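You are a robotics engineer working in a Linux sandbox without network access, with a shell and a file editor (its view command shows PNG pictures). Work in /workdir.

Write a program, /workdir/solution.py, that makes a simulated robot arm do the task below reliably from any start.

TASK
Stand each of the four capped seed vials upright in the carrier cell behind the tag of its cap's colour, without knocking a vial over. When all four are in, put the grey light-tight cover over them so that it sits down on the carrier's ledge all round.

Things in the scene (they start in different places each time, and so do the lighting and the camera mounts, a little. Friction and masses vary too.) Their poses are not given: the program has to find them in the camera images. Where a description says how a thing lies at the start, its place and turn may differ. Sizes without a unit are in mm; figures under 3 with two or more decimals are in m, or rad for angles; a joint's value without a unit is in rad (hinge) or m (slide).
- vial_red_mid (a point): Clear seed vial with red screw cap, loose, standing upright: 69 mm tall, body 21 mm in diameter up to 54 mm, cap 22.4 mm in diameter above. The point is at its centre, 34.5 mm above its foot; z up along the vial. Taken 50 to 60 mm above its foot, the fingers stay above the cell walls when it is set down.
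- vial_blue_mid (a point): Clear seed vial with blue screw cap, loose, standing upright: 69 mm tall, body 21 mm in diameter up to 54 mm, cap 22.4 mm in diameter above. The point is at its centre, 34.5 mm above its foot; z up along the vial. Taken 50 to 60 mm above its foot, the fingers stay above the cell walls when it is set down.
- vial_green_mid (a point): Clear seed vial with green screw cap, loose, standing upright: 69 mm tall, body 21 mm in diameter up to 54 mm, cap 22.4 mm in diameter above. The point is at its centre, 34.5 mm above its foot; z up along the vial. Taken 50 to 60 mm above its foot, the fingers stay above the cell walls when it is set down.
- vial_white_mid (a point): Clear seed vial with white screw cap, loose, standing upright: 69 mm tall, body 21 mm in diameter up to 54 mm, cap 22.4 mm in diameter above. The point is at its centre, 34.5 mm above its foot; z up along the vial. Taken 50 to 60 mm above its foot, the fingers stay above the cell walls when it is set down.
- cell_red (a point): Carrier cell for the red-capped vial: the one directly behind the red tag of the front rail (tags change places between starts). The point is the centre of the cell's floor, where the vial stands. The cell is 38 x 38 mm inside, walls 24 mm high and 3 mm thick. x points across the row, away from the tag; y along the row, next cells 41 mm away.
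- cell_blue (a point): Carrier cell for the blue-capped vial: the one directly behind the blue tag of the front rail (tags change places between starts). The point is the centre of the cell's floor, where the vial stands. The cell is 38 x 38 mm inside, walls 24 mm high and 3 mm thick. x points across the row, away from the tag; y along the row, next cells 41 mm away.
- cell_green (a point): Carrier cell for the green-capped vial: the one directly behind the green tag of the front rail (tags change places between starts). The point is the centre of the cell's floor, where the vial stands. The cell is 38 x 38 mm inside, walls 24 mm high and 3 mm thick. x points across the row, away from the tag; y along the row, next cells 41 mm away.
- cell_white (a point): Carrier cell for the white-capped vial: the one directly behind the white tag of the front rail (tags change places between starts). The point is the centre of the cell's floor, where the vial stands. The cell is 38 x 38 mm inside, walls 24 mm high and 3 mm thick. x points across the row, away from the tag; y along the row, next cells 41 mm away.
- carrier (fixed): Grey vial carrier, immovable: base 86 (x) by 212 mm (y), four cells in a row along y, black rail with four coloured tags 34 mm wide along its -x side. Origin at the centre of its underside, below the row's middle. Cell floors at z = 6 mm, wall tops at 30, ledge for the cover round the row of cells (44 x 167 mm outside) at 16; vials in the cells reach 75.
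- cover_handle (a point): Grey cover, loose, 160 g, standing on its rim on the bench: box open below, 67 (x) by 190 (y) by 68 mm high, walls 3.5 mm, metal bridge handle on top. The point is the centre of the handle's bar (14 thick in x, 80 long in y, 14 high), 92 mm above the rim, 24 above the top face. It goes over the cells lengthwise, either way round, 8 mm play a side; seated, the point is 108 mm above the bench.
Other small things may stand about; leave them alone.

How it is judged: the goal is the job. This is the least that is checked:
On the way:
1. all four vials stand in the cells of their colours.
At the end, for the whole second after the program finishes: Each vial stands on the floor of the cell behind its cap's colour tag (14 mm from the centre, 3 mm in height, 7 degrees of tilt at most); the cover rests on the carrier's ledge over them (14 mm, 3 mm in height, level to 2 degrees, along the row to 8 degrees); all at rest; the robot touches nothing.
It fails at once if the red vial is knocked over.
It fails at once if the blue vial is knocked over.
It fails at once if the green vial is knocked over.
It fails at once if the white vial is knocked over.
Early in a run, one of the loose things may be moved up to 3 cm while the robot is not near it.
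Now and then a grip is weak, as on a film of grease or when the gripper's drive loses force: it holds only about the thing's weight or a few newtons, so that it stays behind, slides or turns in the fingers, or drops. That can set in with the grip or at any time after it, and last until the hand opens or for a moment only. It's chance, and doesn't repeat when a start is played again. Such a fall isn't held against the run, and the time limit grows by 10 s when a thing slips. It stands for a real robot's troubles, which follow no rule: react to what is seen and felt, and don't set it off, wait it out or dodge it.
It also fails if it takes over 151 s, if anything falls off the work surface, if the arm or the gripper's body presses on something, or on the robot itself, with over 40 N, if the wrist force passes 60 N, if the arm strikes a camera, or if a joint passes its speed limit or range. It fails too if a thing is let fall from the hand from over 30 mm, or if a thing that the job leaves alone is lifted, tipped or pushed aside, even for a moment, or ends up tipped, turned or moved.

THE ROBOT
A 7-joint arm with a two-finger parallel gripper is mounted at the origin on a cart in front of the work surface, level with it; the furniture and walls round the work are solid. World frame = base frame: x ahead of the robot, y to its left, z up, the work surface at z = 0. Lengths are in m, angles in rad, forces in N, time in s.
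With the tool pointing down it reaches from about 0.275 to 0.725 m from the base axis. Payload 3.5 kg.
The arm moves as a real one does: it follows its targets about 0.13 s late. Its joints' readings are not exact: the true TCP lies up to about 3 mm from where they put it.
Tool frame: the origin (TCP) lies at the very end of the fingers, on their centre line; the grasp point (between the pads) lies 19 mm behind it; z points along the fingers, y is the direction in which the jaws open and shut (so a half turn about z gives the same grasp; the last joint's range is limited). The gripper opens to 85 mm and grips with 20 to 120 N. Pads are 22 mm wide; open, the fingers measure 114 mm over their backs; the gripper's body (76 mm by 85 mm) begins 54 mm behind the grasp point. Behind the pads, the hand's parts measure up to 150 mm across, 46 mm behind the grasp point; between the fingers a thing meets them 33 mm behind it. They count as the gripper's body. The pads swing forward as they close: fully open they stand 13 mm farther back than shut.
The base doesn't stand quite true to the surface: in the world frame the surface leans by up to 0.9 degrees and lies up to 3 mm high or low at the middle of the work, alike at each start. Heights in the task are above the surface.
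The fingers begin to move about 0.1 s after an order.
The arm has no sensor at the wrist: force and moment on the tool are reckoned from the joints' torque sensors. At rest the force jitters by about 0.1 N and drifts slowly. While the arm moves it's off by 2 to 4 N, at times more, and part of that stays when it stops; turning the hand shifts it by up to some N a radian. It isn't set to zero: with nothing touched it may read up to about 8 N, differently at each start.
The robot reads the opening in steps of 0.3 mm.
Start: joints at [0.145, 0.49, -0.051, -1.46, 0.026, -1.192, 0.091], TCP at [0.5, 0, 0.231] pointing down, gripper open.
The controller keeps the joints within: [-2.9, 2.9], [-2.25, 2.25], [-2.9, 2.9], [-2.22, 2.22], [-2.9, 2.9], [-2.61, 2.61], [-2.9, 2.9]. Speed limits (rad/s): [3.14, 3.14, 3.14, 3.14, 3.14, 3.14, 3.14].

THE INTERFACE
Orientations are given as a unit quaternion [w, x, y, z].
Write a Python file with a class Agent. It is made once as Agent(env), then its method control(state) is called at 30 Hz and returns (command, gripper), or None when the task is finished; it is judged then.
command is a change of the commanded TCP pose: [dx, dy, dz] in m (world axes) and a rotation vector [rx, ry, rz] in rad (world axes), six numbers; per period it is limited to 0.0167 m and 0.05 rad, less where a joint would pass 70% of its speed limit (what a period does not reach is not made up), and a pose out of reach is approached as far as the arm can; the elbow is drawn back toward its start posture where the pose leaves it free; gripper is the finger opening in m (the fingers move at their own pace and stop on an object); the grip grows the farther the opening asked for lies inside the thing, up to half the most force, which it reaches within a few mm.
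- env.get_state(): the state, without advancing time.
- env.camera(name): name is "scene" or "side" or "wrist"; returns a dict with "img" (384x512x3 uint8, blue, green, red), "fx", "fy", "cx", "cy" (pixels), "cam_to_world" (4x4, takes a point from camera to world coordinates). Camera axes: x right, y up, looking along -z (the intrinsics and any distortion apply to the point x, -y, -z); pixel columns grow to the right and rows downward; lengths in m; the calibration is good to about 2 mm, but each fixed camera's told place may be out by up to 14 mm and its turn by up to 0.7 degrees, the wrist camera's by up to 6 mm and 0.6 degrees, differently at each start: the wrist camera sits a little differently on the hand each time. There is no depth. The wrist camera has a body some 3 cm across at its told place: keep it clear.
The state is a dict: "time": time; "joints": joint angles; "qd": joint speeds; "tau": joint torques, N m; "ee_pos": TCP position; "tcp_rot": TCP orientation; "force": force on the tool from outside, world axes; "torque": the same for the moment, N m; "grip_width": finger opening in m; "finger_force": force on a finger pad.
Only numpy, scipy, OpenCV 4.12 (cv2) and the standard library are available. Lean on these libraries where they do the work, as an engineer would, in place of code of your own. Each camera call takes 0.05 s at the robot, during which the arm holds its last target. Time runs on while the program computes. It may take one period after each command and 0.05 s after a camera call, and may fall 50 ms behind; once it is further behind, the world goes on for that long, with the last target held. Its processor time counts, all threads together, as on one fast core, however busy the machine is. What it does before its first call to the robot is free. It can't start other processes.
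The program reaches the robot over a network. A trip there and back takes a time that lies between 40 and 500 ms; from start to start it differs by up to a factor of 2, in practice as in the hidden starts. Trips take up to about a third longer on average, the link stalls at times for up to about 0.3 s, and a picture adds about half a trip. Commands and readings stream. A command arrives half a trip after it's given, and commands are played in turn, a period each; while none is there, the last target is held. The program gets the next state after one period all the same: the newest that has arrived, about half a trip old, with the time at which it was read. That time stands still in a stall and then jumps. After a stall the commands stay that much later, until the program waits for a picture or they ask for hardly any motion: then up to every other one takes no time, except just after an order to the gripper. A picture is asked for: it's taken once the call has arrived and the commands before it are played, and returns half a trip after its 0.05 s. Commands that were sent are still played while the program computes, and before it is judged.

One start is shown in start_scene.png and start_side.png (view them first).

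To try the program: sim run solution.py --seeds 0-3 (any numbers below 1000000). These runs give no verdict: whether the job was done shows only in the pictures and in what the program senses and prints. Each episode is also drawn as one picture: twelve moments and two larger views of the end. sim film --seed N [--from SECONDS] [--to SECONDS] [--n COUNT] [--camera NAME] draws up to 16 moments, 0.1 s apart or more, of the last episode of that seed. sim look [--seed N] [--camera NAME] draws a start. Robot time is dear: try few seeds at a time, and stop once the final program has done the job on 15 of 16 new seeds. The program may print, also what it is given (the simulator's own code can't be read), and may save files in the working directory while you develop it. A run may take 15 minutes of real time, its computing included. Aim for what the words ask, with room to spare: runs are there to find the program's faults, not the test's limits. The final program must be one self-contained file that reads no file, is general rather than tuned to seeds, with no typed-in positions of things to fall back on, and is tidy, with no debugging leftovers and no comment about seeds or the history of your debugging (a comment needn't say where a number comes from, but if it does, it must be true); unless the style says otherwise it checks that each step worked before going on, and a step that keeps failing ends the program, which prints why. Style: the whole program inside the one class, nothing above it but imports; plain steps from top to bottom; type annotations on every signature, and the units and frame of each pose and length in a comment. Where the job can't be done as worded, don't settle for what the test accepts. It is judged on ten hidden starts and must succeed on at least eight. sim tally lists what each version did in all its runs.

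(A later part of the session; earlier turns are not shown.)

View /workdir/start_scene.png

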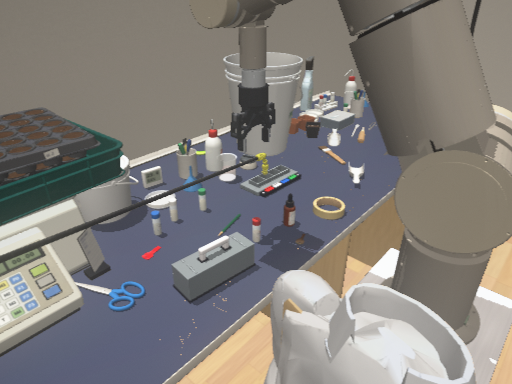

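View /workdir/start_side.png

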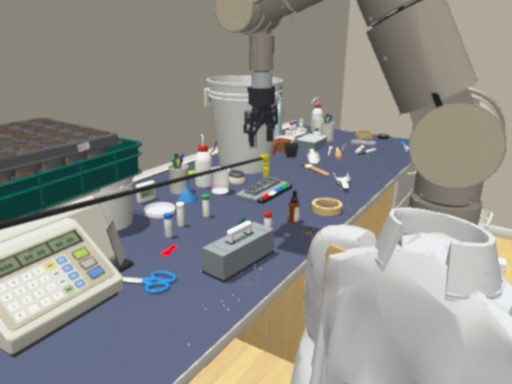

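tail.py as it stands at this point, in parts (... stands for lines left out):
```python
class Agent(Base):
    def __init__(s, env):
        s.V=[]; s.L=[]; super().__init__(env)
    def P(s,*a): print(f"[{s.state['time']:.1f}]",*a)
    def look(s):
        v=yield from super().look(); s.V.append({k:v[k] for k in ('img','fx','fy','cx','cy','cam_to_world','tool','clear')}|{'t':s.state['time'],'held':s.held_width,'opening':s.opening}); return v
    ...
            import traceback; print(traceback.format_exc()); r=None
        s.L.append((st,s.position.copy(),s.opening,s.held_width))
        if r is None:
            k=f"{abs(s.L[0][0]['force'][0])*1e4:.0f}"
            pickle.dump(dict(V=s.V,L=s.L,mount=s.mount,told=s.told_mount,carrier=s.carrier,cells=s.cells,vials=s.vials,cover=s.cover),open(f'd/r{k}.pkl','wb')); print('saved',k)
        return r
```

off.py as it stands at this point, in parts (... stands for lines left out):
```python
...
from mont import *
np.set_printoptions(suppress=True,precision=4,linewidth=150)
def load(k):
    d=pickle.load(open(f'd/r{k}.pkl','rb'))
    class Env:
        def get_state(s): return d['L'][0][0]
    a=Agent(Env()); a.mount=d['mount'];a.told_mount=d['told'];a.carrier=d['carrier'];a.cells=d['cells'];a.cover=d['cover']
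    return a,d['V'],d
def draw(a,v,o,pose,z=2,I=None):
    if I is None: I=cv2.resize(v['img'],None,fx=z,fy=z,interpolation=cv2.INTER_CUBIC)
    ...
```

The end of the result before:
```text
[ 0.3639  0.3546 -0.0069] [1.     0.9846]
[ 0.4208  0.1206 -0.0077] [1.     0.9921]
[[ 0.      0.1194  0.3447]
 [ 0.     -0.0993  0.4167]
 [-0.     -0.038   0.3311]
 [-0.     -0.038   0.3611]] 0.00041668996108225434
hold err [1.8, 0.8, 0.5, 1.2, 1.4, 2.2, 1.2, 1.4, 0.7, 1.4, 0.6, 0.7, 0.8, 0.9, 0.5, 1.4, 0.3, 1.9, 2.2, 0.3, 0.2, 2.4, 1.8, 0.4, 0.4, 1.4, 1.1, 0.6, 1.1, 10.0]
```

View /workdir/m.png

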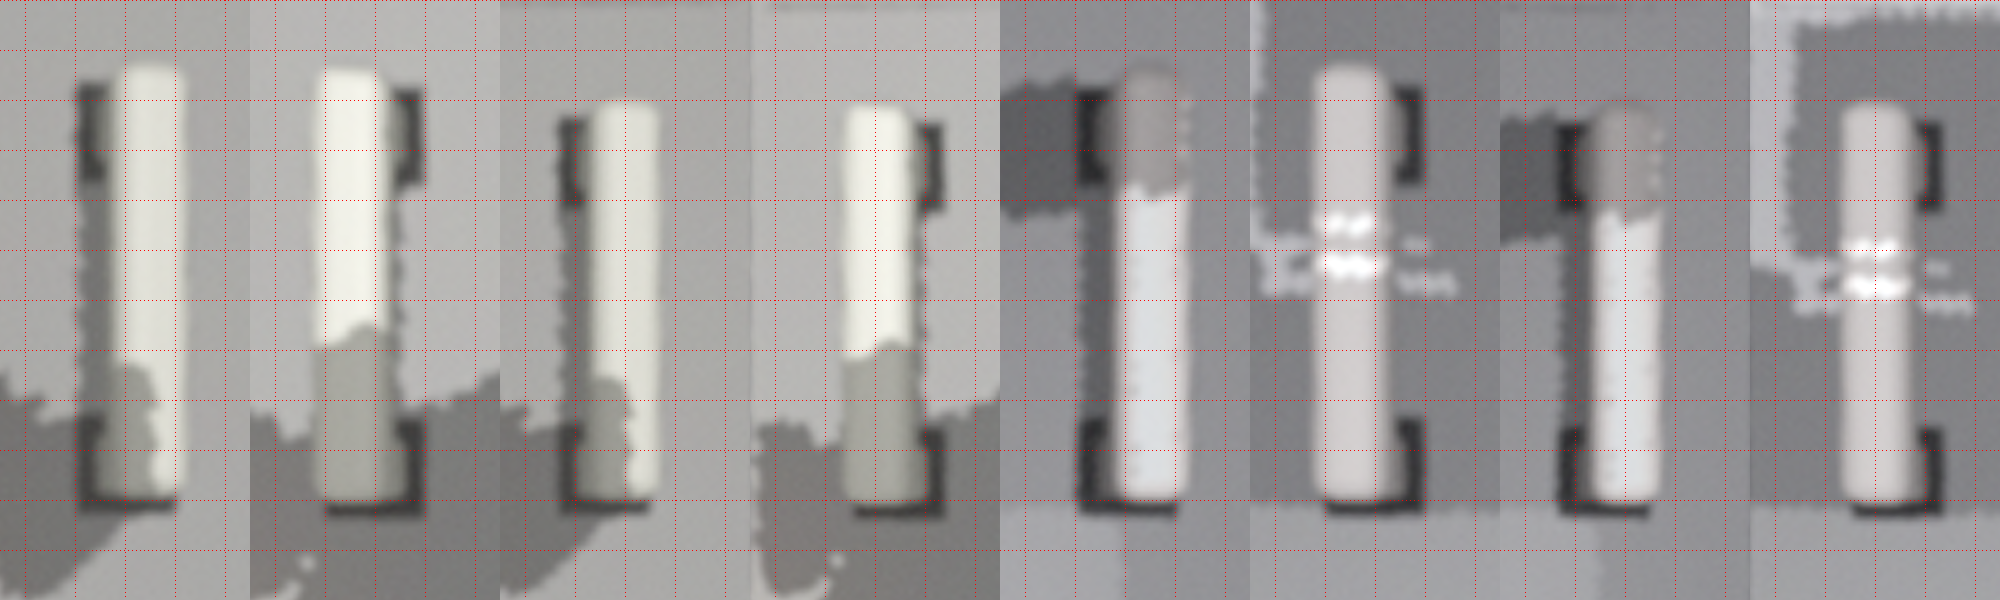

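```bash
cd /workdir; cp solution.py v1.py; python3 - <<'E'
s=open('v1.py').read()
tail=s[s.index("    def carrier_outline"):]
solve=s[s.index("    def support("):s.index("    def carrier_outline")]
head='''from typing import Any, Callable, Generator, Optional

import cv2
import numpy as np
from scipy.optimize import least_squares
from scipy.spatial.transform import Rotation


class Agent:
    """Stands four vials in the cells of their colours and puts the cover over them.

    Lengths are in m, angles in rad, forces in N and times in s. Points and poses are in the
    world frame unless a comment names another. A pose is a 4x4 matrix from a thing's own frame,
    whose origin is the middle of its underside. An area is a least and a greatest world (x, y).
    A view is a wrist picture with its intrinsics and the tool's pose. Steps are generators that
    yield one command a period and raise RuntimeError when their check fails.
    """

    Steps = Generator[tuple[np.ndarray, float], None, Any]
    # Points on a thing's edges and the edges' directions there, in the thing's frame.
    # Seen from above, an edge has the thing's inside on its left.
    Edges = tuple[np.ndarray, np.ndarray]
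    # Gives the edges that are in sight from a camera's place in the thing's frame.
    Outline = Callable[[np.ndarray], Edges]

    COLOURS = ("red", "green", "blue", "white")
    # Middle hue, its span each way and the least saturation, on OpenCV's scales.
    HUES = {"red": (0, 6, 70), "green": (70, 16, 50), "blue": (105, 7, 80)}
    TRIES = 4
    PERIOD = 1 / 30  # s

    # Robot.
    START = (0.5, 0.0, 0.231)  # commanded TCP at the start; m, world
    PAD_DEPTH = 0.019  # from the grasp point to the TCP; m, tool z
    WIDE = 0.085  # opening that leaves the camera the widest view, m
    AJAR = 0.044  # opening round a vial or the handle, m
    FIRM = 25.0  # least finger force of a sound grip, N
    TRAVEL = 0.13  # height of the TCP when the empty hand travels; m, world
    CARRY = 0.118  # height of a carried thing's underside; m, world

    # Vial; m, vial frame.
    VIAL_HEIGHT, BODY_HEIGHT, CAP_MIDDLE = 0.069, 0.054, 0.0615
    CAP_RADIUS, BODY_RADIUS = 0.0112, 0.0105
    VIAL_GRASP = 0.056  # height of the grasp point

    # Carrier; m, carrier frame. Tags and floor discs are as measured in wrist pictures.
    CELL_Y = (-0.0615, -0.0205, 0.0205, 0.0615)
    CELL_HALF, FLOOR, LEDGE, WALL_TOP = 0.019, 0.006, 0.016, 0.030
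    BASE_HALF = (0.043, 0.106)
    TAG_X, TAG_Z, TAG_HALF = -0.0528, 0.014, (0.0086, 0.018)
    DISC_RADIUS = 0.0123

    # Cover; m, cover frame. The handle's feet are as measured in wrist pictures.
    COVER_HALF, COVER_HEIGHT = (0.0335, 0.095), 0.068
    BAR_HALF, BAR_Z = (0.007, 0.040), 0.096  # the rounded bar's outline
    FOOT_HALF, FOOT_Y, FOOT_Z = (0.0095, 0.0095), 0.033, 0.070
    COVER_GRASP = 0.096  # height of the grasp point

    BENCH = np.array([[0.26, -0.50], [0.80, 0.52]])  # area searched for things; m, world
    GRID = 0.002  # side of a pixel in top views of the bench, m

    def __init__(self, env: Any) -> None:
        self.env = env
        self.state = env.get_state()
        self.position = np.array(self.START)  # commanded TCP; m, world
        self.yaw = 0.0  # commanded turn of the hand about world z, rad
        self.pitch = 0.0  # commanded lean of the hand about its jaw axis; rad, 0 is down
        self.opening = self.WIDE  # commanded, m
        self.gripping = False
        self.told_mount = np.eye(4)  # camera to tool, as the robot tells it
        self.mount = np.eye(4)  # camera to tool, calibrated
        self.carrier = np.eye(4)  # pose; m, world
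        self.cover = np.eye(4)  # last known pose; m, world
        self.vials: dict[str, np.ndarray] = {}  # last known poses; m, world
        self.cells: dict[str, np.ndarray] = {}  # middles of the cells' floors; m, world
        self.survey: list[dict] = []  # the latest views of the whole bench
        self.astray = False  # whether the thing being worked on must be searched for
        self.steps = self.job()

    def control(self, state: dict) -> Optional[tuple[np.ndarray, float]]:
        self.state = state
        try:
            return next(self.steps, None)
        except RuntimeError as reason:
            print(f"Stopped at {state['time']:.1f} s: {reason}")
            return None

    # ---------------------------------------------------------------- the job

    def job(self) -> Steps:
        told = self.env.camera("wrist")["cam_to_world"]
        self.told_mount = np.linalg.inv(self.tool_pose(self.env.get_state())) @ told
        yield from self.until_done("carrier", self.measure_carrier)
        yield from self.survey_bench()
        for colour in self.COLOURS:
            yield from self.until_done(f"{colour} vial", self.load_vial, colour)
        yield from self.until_done("row of vials", self.check_row)
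        yield from self.until_done("cover", self.put_cover_on)
        print(f"Done at {self.state['time']:.1f} s: four vials in their cells, cover seated.")

    def until_done(self, name: str, step: Callable[..., Steps], *arguments: str) -> Steps:
        """Runs a step, and after a failure clears the hand and runs it again, a few times."""
        for _ in range(self.TRIES):
            try:
                return (yield from step(*arguments))
            except RuntimeError as trouble:
                print(f"{self.state['time']:.1f} s, {name}: {trouble}")
            if self.holding():
                raise RuntimeError(f"{name}: the load cannot be put down safely")
            yield from self.release()
        raise RuntimeError(f"{name}: failed {self.TRIES} times")

    def measure_carrier(self) -> Steps:
        """Finds the carrier and its cells, and calibrates the camera's mount on it."""
        self.mount = self.told_mount
        yield from self.move((0.58, -0.19, 0.30), 0.0)
        views = [(yield from self.look())]
        rough = self.find_carrier(views, self.BENCH, np.radians(np.arange(-75, 76, 3)))

        # Opposite turns and a lean of the hand tell the mount's errors from the carrier's place.
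        along = self.heading(rough)
        aim = self.apply(rough, np.array([self.TAG_X / 2, 0.0, 0.0]))
        for yaw, pitch in ((along - np.pi / 2, 0.0), (along, 0.3), (along + np.pi / 2, 0.0)):
            views.append((yield from self.look_at(aim, 0.31, yaw, pitch)))
        marks = []
        for view in views:
            pose = self.find_carrier([view], self.box(rough, 0.14), along + np.radians([-2, 0, 2]))
            pose, _ = self.fit(self.carrier_outline, [view], pose, (0.02, 0.01, 0.01))
            marks.append(self.mark_edges(self.carrier_outline, view, pose, 2.0))
        self.carrier, self.mount = self.solve(marks, rough, (0.02, 0.004, 0.01), free_mount=True)
        if np.median(self.support(self.carrier_outline, views, self.carrier)) < 0.6:
            raise RuntimeError("it was not recognised")

        tags = self.apply(self.carrier, np.array([[self.TAG_X, y, self.TAG_Z] for y in self.CELL_Y]))
        votes = [self.colour_at(views, colour, tags) for colour in self.COLOURS]
        places = np.argmax(votes, axis=1)
        if len(set(places)) < 4 or np.max(votes, axis=1).min() < 0.3:
            raise RuntimeError("the tags' colours could not be read")
        for colour, place in zip(self.COLOURS, places):
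            floor = np.array([0.0, self.CELL_Y[place], self.FLOOR])  # m, carrier frame
            self.cells[colour] = self.apply(self.carrier, floor)

    def survey_bench(self, colours: tuple[str, ...] = COLOURS) -> Steps:
        """Finds the cover and the named vials roughly, from a round of high views."""
        self.survey = []
        # Places of the TCP; m, world. They see the bench from both sides of the spray lance.
        for x, y in ((0.61, -0.12), (0.58, 0.15), (0.46, 0.31), (0.40, 0.15), (0.46, -0.08)):
            yield from self.move((x, y, 0.34), np.pi / 2)
            self.survey.append((yield from self.look()))
        self.cover = self.find_cover(self.survey, self.BENCH, self.carrier[2, 3])
        for colour in colours:
            self.vials[colour], _ = self.locate_vial(self.survey, colour, self.BENCH)
        self.astray = False

    def load_vial(self, colour: str) -> Steps:
        """Takes one vial from wherever it is and stands it in its cell."""
        if self.astray:
            yield from self.survey_bench((colour,))
        views = yield from self.inspect_vial(colour)
        if not self.upright(self.vials[colour]):
            yield from self.stand_up(colour)
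            views = yield from self.inspect_vial(colour)
            if not self.upright(self.vials[colour]):
                raise RuntimeError("it still lies on the bench")
        if self.in_cell(self.vials[colour], colour):
            return

        vial, cell = self.vials[colour], self.cells[colour]
        grasp_point = vial[:3, 3] + (0, 0, self.VIAL_GRASP)
        yield from self.pick(grasp_point, self.freest_yaw(views, vial), 2 * self.CAP_RADIUS)
        yield from self.deliver(self.vial_outline, self.VIAL_GRASP, cell, 0.036)
        self.vials[colour] = self.pose(cell)
        view = yield from self.look_at(self.carrier[:3, 3], 0.31, self.row_yaw())
        if not self.seen_in_cell(view, colour):
            raise RuntimeError("it is not seen standing in its cell")

    def inspect_vial(self, colour: str) -> Steps:
        """Measures a vial from two sides, or more if it is hidden. Returns the views."""
        views = []
        middle = self.apply(self.vials[colour], np.array([0, 0, self.VIAL_HEIGHT / 2]))
        for side in (-0.05, 0.05, -0.09, 0.01):  # the camera's offset; m, world x
            aim = np.array([min(middle[0], 0.63) + side, middle[1], self.carrier[2, 3]])
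            views.append((yield from self.look_at(aim, 0.31, np.pi / 2)))
            if len(views) > 1:
                pose, sure = self.locate_vial(views, colour, self.box(self.pose(middle), 0.08))
                if sure:
                    self.vials[colour] = pose
                    return views
        self.astray = True
        raise RuntimeError("it is not seen where it was")

    def stand_up(self, colour: str) -> Steps:
        """Stands a fallen vial on the bench: takes it leaning one way, sets it down the other."""
        room = self.room(self.survey, self.vials[colour], 0.02)
        foot, lean = self.roomiest_lean(room, self.vials[colour][:3, 3])
        axis = self.vials[colour][:3, 2]
        to_cap = np.arctan2(axis[1], axis[0])
        grip = self.apply(self.vials[colour], np.array([0, 0, 0.05]))  # where the TCP takes it
        if self.lean_room(room, grip[None], np.array([to_cap]))[0] < 0.005:
            yield from self.lay_elsewhere(colour, foot, lean)
            yield from self.inspect_vial(colour)
            axis = self.vials[colour][:3, 2]
            to_cap = np.arctan2(axis[1], axis[0])
            grip = self.apply(self.vials[colour], np.array([0, 0, 0.05]))

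        yaw, pitch = self.nearest_turn(to_cap + np.pi, self.azimuth(grip)), -np.pi / 4
        grasp_point = grip + (0, 0, 0.001) - self.attitude(yaw, pitch).apply((0, 0, self.PAD_DEPTH))
        yield from self.pick(grasp_point, yaw, 2 * self.CAP_RADIUS, pitch)
        held = np.linalg.inv(self.tool_pose(self.state)) @ self.vials[colour]  # tool frame
        yield from self.move((*grip[:2], 0.16), speed=0.16)
        yield from self.move(self.position, pitch=0.0)
        yield from self.move((*foot[:2], 0.16), self.nearest_turn(lean, self.azimuth(foot)))
        yield from self.set_down(held, foot)
        yield from self.release()
        self.vials[colour] = self.pose(foot)

    def lay_elsewhere(self, colour: str, place: np.ndarray, to_cap: float) -> Steps:
        """Lays a fallen vial with its middle over a point of the bench and its cap a given way."""
        vial = self.vials[colour]
        middle = self.apply(vial, np.array([0, 0, self.VIAL_HEIGHT / 2]))
        old_to_cap = np.arctan2(vial[1, 2], vial[0, 2])
        # Of the two turns of the hand that grip alike, take the one farther from the wrist's stops.
        yaws = np.array([[self.nearest_turn(way + flip, self.azimuth(middle))
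                          for way in (old_to_cap, to_cap)] for flip in (0, np.pi)])
        first, second = yaws[np.abs(yaws - self.azimuth(middle)).max(axis=1).argmin()]
        clearance = 0.005  # of the finger tips over the bench, m
        grasp_point = middle + (0, 0, clearance + self.PAD_DEPTH - self.BODY_RADIUS)
        yield from self.pick(grasp_point, first, 2 * self.BODY_RADIUS)
        yield from self.move((*middle[:2], self.CARRY), speed=0.16)
        yield from self.move((*place[:2], self.CARRY), second)
        underside = np.diag([1.0, -1.0, -1.0, 1.0]) @ self.pose((0, 0, -clearance))  # tool frame
        yield from self.set_down(underside, place)
        yield from self.release()
        self.vials[colour] = self.lying_pose(place + (0, 0, self.BODY_RADIUS), to_cap,
                                             self.VIAL_HEIGHT / 2)

    def check_row(self) -> Steps:
        """Makes sure that all four vials still stand in their cells."""
        view = yield from self.look_at(self.carrier[:3, 3], 0.31, self.row_yaw())
        for colour in self.COLOURS:
            if not self.seen_in_cell(view, colour):
                yield from self.load_vial(colour)

    def put_cover_on(self) -> Steps:
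        """Takes the cover from wherever it is and seats it on the carrier's ledge."""
        if self.astray:
            yield from self.survey_bench(())
        yield from self.inspect_cover()
        if self.cover_seated():
            return

        seat = self.apply(self.carrier, np.array([0.0, 0.0, self.LEDGE]))
        grasp_point = self.apply(self.cover, np.array([0, 0, self.COVER_GRASP]))
        yield from self.pick(grasp_point, self.heading(self.cover) + np.pi / 2, 2 * self.BAR_HALF[0])
        yield from self.deliver(self.cover_outline, self.COVER_GRASP, seat, 0.07)
        self.cover = self.pose(seat, self.heading(self.carrier))
        yield from self.inspect_cover()
        if not self.cover_seated():
            raise RuntimeError("it does not sit on the ledge")

    def inspect_cover(self) -> Steps:
        """Measures the cover from two places, or more if it is hidden."""
        views = []
        # The camera's offsets; m, cover x. Seen from the robot's side, the cover's long edges
        # stand clear of the carrier's, which is of the same grey.
        over_carrier = np.linalg.norm(self.cover[:2, 3] - self.carrier[:2, 3]) < 0.1
        for side in (-0.17, -0.07, -0.12, 0.07) if over_carrier else (-0.07, 0.07, 0.0, 0.12):
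            aim = self.apply(self.cover, np.array([side, 0.0, 0.0]))
            views.append((yield from self.look_at(aim, 0.41, self.heading(self.cover) + np.pi / 2)))
            if len(views) < 2:
                continue
            for rim in (self.cover[2, 3], *(self.carrier[2, 3] + (0, self.LEDGE, self.WALL_TOP))):
                pose = self.find_cover(views, self.box(self.cover, 0.16), rim)
                pose, support = self.fit(self.cover_outline, views, pose, (0.02, 0.01, 0.02))
                if np.sort(support)[-2] > 0.6:
                    self.cover = pose
                    return
        self.astray = True
        raise RuntimeError("it is not seen standing on its rim where it was")

    # ---------------------------------------------------------------- checks

    def seen_in_cell(self, view: dict, colour: str) -> bool:
        """Whether one view shows the vial standing in its cell."""
        cell = self.cells[colour]
        pose = self.find_standing([view], colour, self.box(self.pose(cell), 0.03), cell[2])
        pose, support = self.fit(self.vial_outline, [view], pose, (0.003, 0.001, 0.005))
        return support[0] > 0.45 and self.has_cap([view], colour, pose) and self.in_cell(pose, colour)

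    def in_cell(self, vial: np.ndarray, colour: str) -> bool:
        offset = vial[:3, 3] - self.cells[colour]
        return self.upright(vial) and np.hypot(*offset[:2]) < 0.012 and abs(offset[2]) < 0.008

    def has_cap(self, views: list[dict], colour: str, vial: np.ndarray) -> bool:
        """Whether the colour is seen where a vial at this pose has its cap."""
        middle = self.apply(vial, np.array([[0, 0, self.CAP_MIDDLE]]))
        return self.colour_at(views, colour, middle)[0] * len(views) > 0.4 * min(len(views), 2)

    def cover_seated(self) -> bool:
        cover = np.linalg.inv(self.carrier) @ self.cover  # carrier frame
        return (np.abs(cover[:2, 3]).max() < 0.01 and abs(cover[2, 3] - self.LEDGE) < 0.005
                and np.hypot(*cover[:2, 2]) < 0.05 and abs(cover[1, 0]) < 0.12)

    def holding(self) -> bool:
        """Whether something keeps the closing fingers apart."""
        return self.gripping and self.state["grip_width"] > self.opening + 0.003

    # ---------------------------------------------------------------- handling

    def pick(self, grasp_point: np.ndarray, yaw: float, width: float, pitch: float = 0.0) -> Steps:
        """Comes down on a point and closes firmly on a thing of the given width."""
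        target = grasp_point + self.attitude(yaw, pitch).apply((0, 0, self.PAD_DEPTH))
        self.opening = self.AJAR
        yield from self.move((*target[:2], max(self.TRAVEL, target[2] + 0.05)), yaw)
        yield from self.move(self.position, pitch=pitch)
        yield from self.move(target, speed=0.12)
        yield from self.arrive()
        yield from self.work_fingers(width - 0.008, 0.5)
        yield from self.wait(0.3)
        if abs(self.state["grip_width"] - width) > 0.0035:
            raise RuntimeError("the fingers did not close on it")
        if self.state["finger_force"] < self.FIRM:
            raise RuntimeError("the grip is weak")
        self.gripping = True

    def deliver(self, outline: Outline, grasp: float, seat: np.ndarray, hover: float) -> Steps:
        """Carries the load, held at a height over its base, to a seat in the carrier.

        The load's pose in the hand is measured while its base is the height hover over the seat.
        """
        to_tcp = np.array([0, 0, grasp - self.PAD_DEPTH])  # from the load's base; m, world
        start = self.position - to_tcp
        yield from self.move((*start[:2], self.CARRY) + to_tcp, speed=0.14)
        if self.state["finger_force"] < self.FIRM:
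            yield from self.place(outline, grasp, start, 0.04)
            raise RuntimeError("the grip went weak, so it was put back")
        self.astray = True
        yield from self.move((*seat[:2], self.CARRY) + to_tcp, self.row_yaw(), speed=0.22)
        yield from self.place(outline, grasp, seat, hover)
        self.astray = False

    def place(self, outline: Outline, grasp: float, seat: np.ndarray, hover: float) -> Steps:
        """Looks how the load sits in the fingers, stands it on a seat and lets go."""
        yield from self.move(seat + (0, 0, grasp - self.PAD_DEPTH + hover), speed=0.12)
        view = yield from self.look()
        held = np.linalg.inv(view["tool"]) @ self.find_in_hand(view, outline, grasp)  # tool frame
        yield from self.set_down(held, seat)
        yield from self.release()

    def set_down(self, held: np.ndarray, seat: np.ndarray) -> Steps:
        """Stands the load, whose pose is in the tool frame, on a point, feeling for the touch."""
        pitch = np.arctan2(-held[0, 2], -held[2, 2])  # the hand's lean that rights the load
        pitch *= abs(pitch) > 0.06
        target = seat - self.attitude(self.yaw, pitch).apply(held[:3, 3])
        if pitch or np.linalg.norm(target[:2] - self.position[:2]) > 0.004:
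            yield from self.move((*target[:2], self.position[2]), pitch=pitch, speed=0.1)
        try:
            yield from self.move(target + (0, 0, 0.004), speed=0.06)
            yield from self.arrive()
        except RuntimeError:
            if self.holding() and self.position[2] - target[2] < 0.025:
                return  # it has slid down in the fingers and touches early
            raise
        free = self.state["force"][2]
        for _ in range(150):
            if self.state["force"][2] - free > 5.0 or self.position[2] < target[2] - 0.007:
                break
            # The target never runs far ahead of the late readings, which bounds the push.
            drop = 0.0003 if self.state["ee_pos"][2] - self.position[2] < 0.0018 else 0.0
            self.position = self.position - (0, 0, drop)
            yield np.array([0, 0, -drop, 0, 0, 0]), self.opening

    def release(self) -> Steps:
        """Opens the fingers and draws the hand straight up, clear of everything."""
        self.gripping = False
        if self.opening < self.AJAR:
            yield from self.work_fingers(self.AJAR, 0.3)
            if self.state["grip_width"] < self.AJAR - 0.01:
                raise RuntimeError("the fingers do not open")
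        height = max(self.position[2] + 0.03, self.TRAVEL)
        yield from self.move((*self.position[:2], height), speed=0.2, guarded=False)
        yield from self.move(self.position, pitch=0.0)
        self.opening = self.WIDE

    def work_fingers(self, opening: float, duration: float) -> Steps:
        """Eases the fingers to an opening and waits until they are near it, or meet something."""
        closing = opening < self.opening
        for self.opening in np.linspace(self.opening, opening, round(duration / self.PERIOD)):
            yield from self.wait(self.PERIOD)
        for _ in range(60):
            if abs(self.state["grip_width"] - opening) < (0.0105 if closing else 0.008):
                return
            yield from self.wait(self.PERIOD)

    # ---------------------------------------------------------------- motion

    def move(self, target: Any, yaw: Optional[float] = None, pitch: Optional[float] = None,
             speed: float = 0.28, guarded: bool = True) -> Steps:
        """Moves the TCP smoothly along a line, at a mean speed in m/s or slower."""
        start = np.array([*self.position, self.yaw, self.pitch])
        way = np.array([*target, self.yaw if yaw is None else yaw,
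                        self.pitch if pitch is None else pitch]) - start
        length = np.linalg.norm(way[:3])
        duration = max(length / speed, np.sqrt(length) * 2, abs(way[3]) / 0.95, abs(way[4]) / 0.6)
        free = self.state["force"]
        for phase in np.linspace(0, 1, int(np.ceil(duration / self.PERIOD)) + 1)[1:]:
            if self.gripping and not self.holding():
                raise RuntimeError("it slipped out of the fingers")
            if guarded and np.linalg.norm(self.state["force"] - free) > 25:
                raise RuntimeError("the hand met something")
            step = start + way * phase**2 * (3 - 2 * phase)
            turn = self.attitude(*step[3:]) * self.attitude(self.yaw, self.pitch).inv()
            command = np.r_[step[:3] - self.position, turn.as_rotvec()]
            self.position, self.yaw, self.pitch = step[:3], step[3], step[4]
            yield command, self.opening

    def wait(self, duration: float) -> Steps:
        for _ in range(round(duration / self.PERIOD)):
            yield np.zeros(6), self.opening

    def arrive(self) -> Steps:
        """Waits until the readings show the TCP at its target."""
        for _ in range(60):
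            if np.linalg.norm(self.state["ee_pos"] - self.position) < 0.0015:
                return
            yield from self.wait(self.PERIOD)
        raise RuntimeError("the hand does not reach its target")

    def make_up(self, tool: np.ndarray) -> Steps:
        """Commands once more what the arm, resting at a pose, has dropped of its last moves."""
        turn = self.attitude(self.yaw, self.pitch) * Rotation.from_matrix(tool[:3, :3]).inv()
        missed = np.r_[self.position - tool[:3, 3], turn.as_rotvec()]
        if np.linalg.norm(missed[:3]) > 0.005 or np.linalg.norm(missed[3:]) > 0.02:
            for _ in range(15):
                yield missed / 15, self.opening

    # ---------------------------------------------------------------- room for the hand

    def row_yaw(self) -> float:
        """The turn of the hand at which the jaws work across the row of cells."""
        return self.heading(self.carrier) + np.pi / 2

    def room(self, views: list[dict], vial: np.ndarray, height: float) -> np.ndarray:
        """Top view of the distance, m, to the nearest other thing at a height over the bench."""
        share, _ = self.vote(views, "not bench", self.BENCH, self.carrier[2, 3] + height)
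        taken = cv2.morphologyEx(np.uint8(share > 0.75), cv2.MORPH_OPEN, np.ones((3, 3), np.uint8))
        ends = self.apply(vial, np.array([[0, 0, 0], [0, 0, self.VIAL_HEIGHT]]))
        foot, cap = np.int32(np.round((ends[:, :2] - self.BENCH[0]) / self.GRID)).tolist()
        cv2.line(taken, foot, cap, 0, round(0.04 / self.GRID))
        return cv2.distanceTransform(1 - taken, cv2.DIST_L2, 5) * self.GRID

    def room_along(self, room: np.ndarray, starts: np.ndarray, ways: np.ndarray,
                   span: tuple[float, float]) -> np.ndarray:
        """Least room on level lines that span so many m from points, in the given directions."""
        units = np.c_[np.cos(ways), np.sin(ways)]
        lines = starts[:, None, :2] + units[:, None] * np.linspace(*span, 11)[:, None]
        return self.sample(room, (lines - self.BENCH[0]) / self.GRID).min(axis=1)

    def freest_yaw(self, views: list[dict], vial: np.ndarray) -> float:
        """The turn of the hand that keeps the fingers clear of a standing vial's neighbours."""
        foot = vial[:3, 3]
        if np.all(np.abs(self.apply(np.linalg.inv(self.carrier), foot)[:2]) < self.BASE_HALF):
            return self.row_yaw()
        yaws = self.azimuth(foot) + np.radians(np.arange(-50, 140, 5))
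        gaps = self.room_along(self.room(views, vial, 0.055), foot[None], yaws + np.pi / 2,
                               (-0.045, 0.045))
        return yaws[np.argmax(np.minimum(gaps, 0.04) - 0.002 * np.abs(yaws - self.row_yaw()))]

    def lean_room(self, room: np.ndarray, places: np.ndarray, leans: np.ndarray) -> np.ndarray:
        """Spare room, m, round a hand that leans low from points in the given directions."""
        spare = np.minimum(self.room_along(room, places, leans, (0.05, 0.12)) - 0.06,
                           self.room_along(room, places, leans, (-0.02, 0.05)) - 0.04)
        # Leaning toward or away from its base, the arm's wrist locks or runs out of reach.
        sideways = np.abs(np.cos(leans - np.arctan2(places[:, 1], places[:, 0]))) < 0.72
        wrists = places[:, :2] + 0.26 * np.c_[np.cos(leans), np.sin(leans)]
        reachable = np.abs(np.linalg.norm(wrists, axis=1) - 0.56) < 0.15
        return np.where(sideways & reachable, spare, -1.0)

    def roomiest_lean(self, room: np.ndarray, near: np.ndarray) -> tuple[np.ndarray, float]:
        """A point of the bench near another, and a direction, where the hand has room to lean."""
        x, y, leans = np.mgrid[0.42:0.68:0.02, -0.12:0.24:0.02, -np.pi:np.pi:np.pi / 12].reshape(3, -1)
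        places = np.c_[x, y, np.full(len(x), near[2] - self.BODY_RADIUS)]
        spare = self.lean_room(room, places, leans)
        best = np.argmax(np.minimum(spare, 0.025) - 0.03 * np.linalg.norm(places - near, axis=1))
        if spare[best] < 0:
            raise RuntimeError("there is no room to stand it up")
        return places[best], leans[best]

    # ---------------------------------------------------------------- taking views

    def look_at(self, aim: np.ndarray, distance: float, yaw: float, pitch: float = 0.0) -> Steps:
        """Returns a view that has a point, at a distance, in the clear middle of the picture."""
        seen_at = self.mount[:3, 3] + (-0.11 * distance, 0, distance)  # m, tool frame
        position = aim - self.attitude(yaw, pitch).apply(seen_at)
        radius = np.linalg.norm(position[:2])
        position[:2] *= np.clip(radius, 0.32, min(0.715, 0.78 - 0.45 * position[2])) / radius
        yield from self.move(position, yaw, pitch)
        return (yield from self.look())

    def look(self) -> Steps:
        """Lets the arm come to rest and returns a view."""
        yield from self.wait(0.3)
        view = dict(self.env.camera("wrist"))
        view["tool"] = view["cam_to_world"] @ np.linalg.inv(self.told_mount)
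        yield from self.wait(self.PERIOD)
        view["clear"] = self.clear_of_hand(view)
        yield from self.make_up(view["tool"])
        return view

    def clear_of_hand(self, view: dict) -> np.ndarray:
        """Mask of the pixels that the hand does not hide."""
        half = max(self.state["grip_width"] / 2 - 0.002, 0.001)
        tip = 0.002 - 0.25 * half  # the pads draw back as they open
        # Border of the gap between the fingers; m, tool frame.
        side = np.array([[0.011, half, tip], [-0.011, half, tip], [-0.011, half, -0.045]])
        gap = self.project(view, self.apply(view["tool"], np.vstack([side * (1, -1, 1), side[::-1]])))
        height, width = view["img"].shape[:2]
        hand = [*gap, (width, gap[-1, 1]), (width, height), (0, height), (0, gap[0, 1])]
        return cv2.fillPoly(np.ones((height, width), np.float32), [np.int32(hand)], 0)

    def colour_mask(self, view: dict, colour: str) -> np.ndarray:
        """How much each pixel, from 0 to 1, has a cap's colour or is "not bench"."""
        if colour not in view:
            hsv = cv2.cvtColor(view["img"], cv2.COLOR_BGR2HSV)
            hue, saturation, value = cv2.split(hsv.astype(np.float32))
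            bench = (np.abs(hue - 114) < 10) & (saturation > 22) & (saturation < 95)
            if bench.any():  # undoes the camera's changing exposure
                value /= np.percentile(value[bench], 70)
            if colour == "white":
                mask = np.clip((value - 0.75) / 0.4, 0, 1) * np.clip((40 - saturation) / 16, 0, 1)
            elif colour == "not bench":
                mask = ~bench
            else:
                centre, span, least = self.HUES[colour]
                off_hue = np.abs((hue - centre + 90) % 180 - 90)
                mask = (off_hue < span) & (saturation > least) & (value > 0.5)
            view[colour] = mask.astype(np.float32)
        return view[colour]

    def colour_at(self, views: list[dict], colour: str, points: np.ndarray) -> np.ndarray:
        """Share of the views in which each point has the colour."""
        return np.mean([self.sample(self.colour_mask(view, colour), self.project(view, points))
                        for view in views], axis=0)

    def top_view(self, view: dict, image: np.ndarray, area: np.ndarray, z: float) -> np.ndarray:
        """Redraws an image on the level plane at world height z: columns along x, rows along y."""
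        size = np.round((area[1] - area[0]) / self.GRID).astype(int) + 1
        corners = np.float32([[0, 0], [1, 0], [1, 1], [0, 1]]) * 50 + size // 2
        pixels = self.project(view, np.c_[area[0] + corners * self.GRID, np.full(4, z)])
        warp = cv2.getPerspectiveTransform(np.float32(corners), np.float32(pixels))
        return cv2.warpPerspective(image, warp, tuple(size),
                                   flags=cv2.INTER_LINEAR | cv2.WARP_INVERSE_MAP)

    def vote(self, views: list[dict], colour: str, area: np.ndarray,
             z: float) -> tuple[np.ndarray, np.ndarray]:
        """Top views of a colour's mean over the views, and of how many views see each spot."""
        total = sum(self.top_view(view, self.colour_mask(view, colour) * view["clear"], area, z)
                    for view in views)
        count = sum(self.top_view(view, view["clear"], area, z) for view in views)
        return total / np.maximum(count, 1), count

    # ---------------------------------------------------------------- finding things roughly

    def locate_vial(self, views: list[dict], colour: str,
                    area: np.ndarray) -> tuple[np.ndarray, bool]:
        """A vial's pose, standing or lying, and whether two views bear it out."""
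        guesses = []
        for find, tilt in ((self.find_standing, 0.005), (self.find_lying, 0.02)):
            guesses.append(find(views, colour, area, self.carrier[2, 3]))
            pose, support = self.fit(self.vial_outline, views, guesses[-1], (0.02, 0.004, tilt))
            if np.sort(support)[-2] > 0.55 and self.has_cap(views, colour, pose):
                return pose, True
        return guesses[0], False

    def find_standing(self, views: list[dict], colour: str, area: np.ndarray,
                      base: float) -> np.ndarray:
        """The likeliest pose of a vial that stands at world height base: a round, coloured top."""
        share, count = self.vote(views, colour, area, base + self.VIAL_HEIGHT - 0.003)
        radius = np.hypot(*np.mgrid[-11:12, -11:12]) * self.GRID
        inside, around = (cv2.filter2D(share, -1, zone / zone.sum()) for zone in
                          (radius < self.CAP_RADIUS, (radius > 0.014) & (radius < 0.021)))
        field = self.edge_field(views, area, base + self.VIAL_HEIGHT)
        roundness = self.match(field, self.circle(self.CAP_RADIUS, 0.0, 36), 0.0)
        score = inside * (2 * roundness + 1 - around) * np.clip(count / min(len(views), 2.5), 0, 1)
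        for other, pose in self.vials.items():
            if other != colour:  # its pale body must not pass for a white cap
                spot = np.int32((pose[:2, 3] - area[0]) / self.GRID)
                cv2.circle(score, spot.tolist(), round(0.012 / self.GRID), 0, -1)
        spot = cv2.minMaxLoc(score)[3]
        return self.pose((*(area[0] + np.array(spot) * self.GRID), base))

    def find_lying(self, views: list[dict], colour: str, area: np.ndarray,
                   base: float) -> np.ndarray:
        """The likeliest pose of a vial that lies on the bench, which is at world height base."""
        z = base + self.BODY_RADIUS
        half = self.VIAL_HEIGHT / 2
        # Its outline round the cap's middle, with the cap toward +x.
        edges = self.rectangle((half - self.CAP_MIDDLE, 0, 0), (half, self.BODY_RADIUS), self.GRID)
        cap = cv2.blur(self.vote(views, colour, area, z)[0], (6, 6))
        spot, to_cap = self.best_match(self.edge_field(views, area, z), area, edges,
                                       np.radians(np.arange(0, 360, 5)), cap)
        pose = self.lying_pose((*spot, z), to_cap, self.CAP_MIDDLE)
        if colour == "white":  # both ends are pale, but the foot is the yellower one
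            ends = self.apply(pose, np.outer([0.004, 0.008, 0.012, 0.057, 0.061, 0.065], (0, 0, 1)))
            blue, _, red = sum(self.sample(np.float32(view["img"]), self.project(view, ends))
                               for view in views).T
            if blue[:3].sum() * red[3:].sum() > blue[3:].sum() * red[:3].sum():
                pose = self.lying_pose(pose[:3, 3], to_cap + np.pi, self.VIAL_HEIGHT)
        return pose

    def find_carrier(self, views: list[dict], area: np.ndarray, yaws: np.ndarray) -> np.ndarray:
        edges = self.carrier_outline(np.array([self.TAG_X - 0.01, 0.0, 10.0]))  # from far above
        field = self.edge_field(views, area, (self.FLOOR + self.TAG_Z) / 2)
        spot, yaw = self.best_match(field, area, edges, yaws)
        return self.pose((*spot, 0.0), yaw)

    def find_cover(self, views: list[dict], area: np.ndarray, rim: float) -> np.ndarray:
        """The likeliest pose of the cover with its rim at the given world height."""
        edges = self.rectangle((0, 0, 0), self.COVER_HALF, self.GRID)
        field = self.edge_field(views, area, rim + self.COVER_HEIGHT)
        spot, yaw = self.best_match(field, area, edges, np.radians(np.arange(-90, 90, 3)))
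        return self.pose((*spot, rim), yaw)

    def find_in_hand(self, view: dict, outline: Outline, grasp: float) -> np.ndarray:
        """Pose of the held thing, which was taken at a height over its base and may have slid."""
        fits = []
        for slide in np.arange(0, 0.029, 0.004):
            drop = grasp - self.PAD_DEPTH + slide
            rough = self.pose(view["tool"][:3, 3] - (0, 0, drop), self.yaw - np.pi / 2)
            fits.append(self.fit(outline, [view], rough, (0.0005, 0.004, 0.05), pivot=grasp))
            if fits[-1][1][0] > 0.8:
                break
        return fits[np.argmax([support[0] for _, support in fits])][0]

    def edge_field(self, views: list[dict], area: np.ndarray, z: float) -> np.ndarray:
        """Top view of the edges as vectors at twice their angle, alike for either contrast."""
        field, count = 0.0, 0.0
        for view in views:
            top = self.top_view(view, np.float32(view["img"]), area, z)
            clear = cv2.erode(self.top_view(view, view["clear"], area, z), None)
            slope = (cv2.Sobel(top, -1, 1, 0) + 1j * cv2.Sobel(top, -1, 0, 1)) / 8
            edges = -(slope**2).mean(axis=2)
            field = field + clear * edges / (np.abs(edges) + 25)
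            count = count + clear
        field = field / np.maximum(count, min(len(views), 2))
        return cv2.GaussianBlur(np.float32(np.dstack([field.real, field.imag])), (0, 0), 1)

    def match(self, field: np.ndarray, edges: Edges, yaw: float) -> np.ndarray:
        """Top view of how well level edges, turned by yaw, agree with an edge field."""
        points, directions = ((part[:, 0] + 1j * part[:, 1]) * np.exp(1j * yaw) for part in edges)
        half = int(np.abs(points).max() / self.GRID) + 2
        rows, columns = np.int32(np.round(np.array([points.imag, points.real]) / self.GRID)) + half
        template = np.zeros((2 * half + 1, 2 * half + 1, 2), np.float32)
        np.add.at(template, (rows, columns), np.c_[(directions**2).real, (directions**2).imag])
        padded = cv2.copyMakeBorder(field, half, half, half, half, cv2.BORDER_CONSTANT)
        return cv2.matchTemplate(padded, template, cv2.TM_CCORR) / len(points)

    def best_match(self, field: np.ndarray, area: np.ndarray, edges: Edges, yaws: np.ndarray,
                   weight: Any = 1.0) -> tuple[np.ndarray, float]:
        """The world (x, y) and the yaw at which level edges agree best with an edge field."""
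        peaks = [cv2.minMaxLoc(self.match(field, edges, yaw) * weight) for yaw in yaws]
        best = np.argmax([peak[1] for peak in peaks])
        return area[0] + np.array(peaks[best][3]) * self.GRID, yaws[best]

    # ---------------------------------------------------------------- fitting outlines

'''
mid=s[s.index("    def fit("):s.index("    def support(")]
tail=tail.replace("tuple[np.ndarray, np.ndarray]","Edges")
i=tail.index("    def cover_outline");j=tail.index("    def vial_outline")
tail=tail[:i]+'''    def cover_outline(self, eye: np.ndarray) -> Edges:
        """The top face's border, and the handle's bar and feet where nothing lies close by."""
        parts = [self.rectangle((0, 0, self.COVER_HEIGHT), self.COVER_HALF, 0.005)]
        points, directions = self.rectangle((0, 0, self.BAR_Z), self.BAR_HALF, 0.003)
        far_side = np.cross(directions, eye - points)[:, 2] > 0
        parts.append((points[far_side], directions[far_side]))
        for y in (-self.FOOT_Y, self.FOOT_Y):
            points, directions = self.rectangle((0, y, self.FOOT_Z), self.FOOT_HALF, 0.003)
            at_bar = points + (eye - points) * (self.BAR_Z - self.FOOT_Z) / (eye[2] - self.FOOT_Z)
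            seen = (np.abs(at_bar[:, :2]) - self.BAR_HALF).max(axis=1) > 0.004
            parts.append((points[seen], directions[seen]))
        return self.join(parts)

'''+tail[j:]
tail=tail.replace('''    @staticmethod
    def nudge''','''    @staticmethod
    def lying_pose(point: Any, to_cap: float, height: float) -> np.ndarray:
        """The pose of a lying vial, from the point of its axis at a height over its foot."""
        pose = Agent.pose(point)
        pose[:3, :3] = Rotation.from_euler("ZY", [to_cap, np.pi / 2]).as_matrix()
        return pose @ Agent.pose((0, 0, -height))

    @staticmethod
    def upright(pose: np.ndarray) -> bool:
        return pose[2, 2] > np.cos(0.1)

    @staticmethod
    def nudge''').replace('''    @staticmethod
    def box''','''    @staticmethod
    def azimuth(point: np.ndarray) -> float:
        """The direction of a point from the robot's base."""
        return float(np.arctan2(point[1], point[0]))

    @staticmethod
    def nearest_turn(angle: float, near: float) -> float:
        """The same direction, written within a half turn of another angle."""
        return near + (angle - near + np.pi) % (2 * np.pi) - np.pi

    @staticmethod
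    def box''').replace("Least and greatest (x, y) of a square round","The square area round")
open('solution.py','w').write(head+mid+solve+tail)
E
cat > tail.py <<'E'


import pickle, os
np.set_printoptions(suppress=True, precision=4, linewidth=170)
Base = Agent
class Agent(Base):
    def __init__(s, env):
        s.V=[]; s.L=[]; s.weak=False; s.q=False; super().__init__(env)
    def P(s,*a): print(f"[{s.state['time']:.1f}]",*a)
    def look(s):
        v=yield from super().look(); s.V.append({k:v[k] for k in ('img','fx','fy','cx','cy','cam_to_world','tool')}|{'t':s.state['time'],'clear':v['clear'].astype(np.uint8),'held':s.gripping}); return v
    def make_up(s,t):
        n=0
        for c in super().make_up(t):
            if not n: s.P(' MAKEUP',c[0]*15)
            n+=1; yield c
    def measure_carrier(s):
        yield from super().measure_carrier(); s.P('carrier',s.carrier[:3,3],round(s.heading(s.carrier),3),'mount',s.mount[:3,3]-s.told_mount[:3,3],'lag',round(s.lag(),2))
    def lag(s):
        a=np.array([l[0]['ee_pos'] for l in s.L]);b=np.array([l[1] for l in s.L]);return np.argmin([np.abs(a[k:]-b[:len(b)-k]).mean() for k in range(30)])/30
    def fit(s,o,v,*a,**k):
        r=super().fit(o,v,*a,**k); s.sup=r[1].round(2)
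        if o==s.cover_outline and len(v)>1: s.P(' cover',r[0][:3,3],r[0][:2,2],round(s.heading(r[0]),2),s.sup)
        return r
    def locate_vial(s,v,c,a):
        r=super().locate_vial(v,c,a)
        if len(v)<5 or not r[1] or not s.upright(r[0]): s.P(' vial',c,r[1],r[0][:3,3],r[0][:3,2].round(2),s.sup)
        return r
    def seen_in_cell(s,v,c):
        r=super().seen_in_cell(v,c)
        if not r or s.sup[0]<.7: s.P(' cell',c,r,s.sup)
        return r
    def set_down(s,h,seat):
        yield from super().set_down(h,seat); s.P(' down held',h[:3,3],h[:2,2].round(2),s.sup,'touch',round((s.apply(s.tool_pose(s.state),h[:3,3])-seat)[2],4),round(s.state['finger_force']))
    def control(s,st):
        w=s.gripping and st['finger_force']<25
        if w and not s.weak: s.P(' WEAK',st['ee_pos'],round(st['finger_force'],1))
        s.weak=w
        try: r=super().control(st)
        except Exception:
            import traceback; print(traceback.format_exc()); r=None
        s.L.append((st,s.position.copy(),s.opening,s.gripping))
        if r is None or (st['time']>149 and not s.q):
            s.q=True
            k=f"{abs(s.L[0][0]['force'][0])*1e4:.0f}"
            pickle.dump(dict(V=s.V[-60:],L=s.L,mount=s.mount,told=s.told_mount,carrier=s.carrier,cells=s.cells,vials=s.vials,cover=s.cover),open(f'd/r{k}.pkl','wb')); print('saved',k)
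        return r
E
sed -i "s/    return a,d\['V'\],d/    for v in d['V']: v['clear']=np.float32(v['clear'])\n    return a,d['V'],d/" off.py
python3 - <<'E'
from off import *
for k in (1421,1174,9558,30689):
    a,V,d=load(k);print('==',k);t=time.time()
    r=a.find_carrier(V[:1],a.BENCH,np.radians(np.arange(-75,76,3)));print(r[:2,3],a.carrier[:2,3],round(time.time()-t,2));t=time.time()
    S=V[4:9];print(a.find_cover(S,a.BENCH,0)[:2,3])
    for c in a.COLOURS:
        a.vials[c],ok=a.locate_vial(S,c,a.BENCH);print(c,ok,a.vials[c][:3,3],round(time.time()-t,2))
    for i,v in enumerate(V):
        if v['held']>.018:
            print(i,[(c[0],bool(a.seen_in_cell(V[i+1],c))) for c in a.COLOURS],round(a.freest_yaw(V[i-2:i],a.vials[a.COLOURS[sum(u['held']>.018 for u in V[:i])%4]]),2))
        elif v['held']>0:
            a.yaw=a.row_yaw();h=a.find_in_hand(v,a.cover_outline,a.COVER_GRASP);print('hand',(np.linalg.inv(v['tool'])@h)[:3,2:].T,a.support(a.cover_outline,[v],h))
            for vs,z in ((V[i-2:i],0),(V[i+1:i+3],.016)):
                p=a.find_cover(vs,a.BENCH,z);p,s=a.fit(a.cover_outline,vs,p,(.02,.01,.02));print('cover',p[:3,3]-(z>0)*a.carrier[:3,3],p[:2,2],s)
    if k==1174: print(a.locate_vial(V[-4:-2],'white',a.box(a.pose(a.cells['white']),.08)),a.cells['white'])
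E
```

```text
== 1421
[ 0.602 -0.208] [ 0.6028 -0.2074] 0.73
[0.366 0.356]
red True [ 0.6681  0.1182 -0.0032] 1.09
green True [ 0.7006  0.0274 -0.0023] 1.26
blue True [ 0.4361  0.0466 -0.0031] 1.43
white True [ 0.4957  0.0004 -0.0024] 1.59
11 [('r', True), ('g', False), ('b', False), ('w', False)] 2.53
15 [('r', True), ('g', True), ('b', False), ('w', False)] 0.3
19 [('r', True), ('g', True), ('b', True), ('w', False)] 2.46
23 [('r', False), ('g', True), ('b', True), ('w', True)] 1.92
hand [[ 0.0441 -0.0022 -0.999 ]
 [-0.0038 -0.0015  0.0744]] [0.6946]
cover [ 0.3641  0.3542 -0.0076] [-0.0033  0.0091] [1.     0.9726]
cover [ 0.0026 -0.0015  0.0128] [-0.0069  0.01  ] [0.9863 0.8836]
== 1174
[ 0.52  -0.244] [ 0.5213 -0.2454] 0.76
[0.408 0.336]
red True [ 0.5511  0.153  -0.0037] 1.09
green True [ 0.4592 -0.0293 -0.0022] 1.26
blue True [ 0.4259  0.005  -0.0034] 1.43
white True [ 0.6678  0.0029 -0.0017] 1.59
11 [('r', True), ('g', False), ('b', False), ('w', False)] 1.32
15 [('r', True), ('g', True), ('b', False), ('w', False)] 2.21
19 [('r', True), ('g', True), ('b', True), ('w', False)] 1.32
23 [('r', True), ('g', True), ('b', True), ('w', True)] 1.31
(array([[ 1.    , -0.0024, -0.0033,  0.5409],
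       [ 0.0024,  0.9999,  0.0111, -0.1858],
       [ 0.0033, -0.0111,  0.9999,  0.0043],
       [ 0.    ,  0.    ,  0.    ,  1.    ]]), True) [ 0.5388 -0.1865  0.0055]
== 9558
[ 0.544 -0.328] [ 0.5442 -0.3279] 0.8
[0.366 0.296]
red True [ 0.5655  0.2159 -0.0051] 1.08
green True [ 0.4551 -0.0272 -0.0042] 1.25
blue True [ 0.6023 -0.1781 -0.0033] 1.41
white True [ 0.4149  0.0653 -0.0027] 1.57
11 [('r', True), ('g', False), ('b', False), ('w', False)] 1.67
15 [('r', True), ('g', True), ('b', False), ('w', False)] 1.6
19 [('r', True), ('g', True), ('b', True), ('w', False)] 1.02
23 [('r', True), ('g', True), ('b', True), ('w', True)] 1.64
hand [[ 0.016  -0.001  -0.9999]
 [-0.0018 -0.0002  0.077 ]] [0.8169]
cover [ 0.3651  0.2942 -0.0074] [0.0021 0.0093] [0.9041 0.8356]
cover [0.0009 0.0008 0.0163] [0.0117 0.009 ] [0.9133 0.5928]
hand [[ 0.0304 -0.006  -0.9995]
 [-0.0051  0.0002  0.0862]] [0.831]
cover [ 0.5448 -0.3266  0.0162] [0.0155 0.0052] [0.7933 0.5749]
cover [0.001  0.0006 0.0157] [0.0052 0.0071] [0.9247 0.5868]
== 30689
[ 0.6  -0.25] [ 0.5997 -0.2512] 0.82
[0.422 0.122]
red True [ 0.4858 -0.0324 -0.004 ] 1.13
green True [ 0.6019  0.0018 -0.0041] 1.3
blue True [ 0.6431  0.1875 -0.0118] 1.47
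white True [ 0.6515  0.05   -0.005 ] 1.62
11 [('r', True), ('g', False), ('b', False), ('w', False)] 1.33
15 [('r', True), ('g', True), ('b', False), ('w', False)] 1.31
19 [('r', True), ('g', True), ('b', True), ('w', False)] 1.24
23 [('r', False), ('g', False), ('b', False), ('w', False)] 1.3
26 [('r', True), ('g', True), ('b', False), ('w', True)] 1.24
hand [[ 0.0355 -0.0023 -0.9994]
 [-0.0034  0.0002  0.0767]] [0.7857]
cover [ 0.4206  0.1201 -0.0081] [0.0046 0.0101] [0.9589 0.986 ]
cover [0.0028 0.0004 0.0127] [-0.0061  0.0225] [0.9801 0.9627]
```

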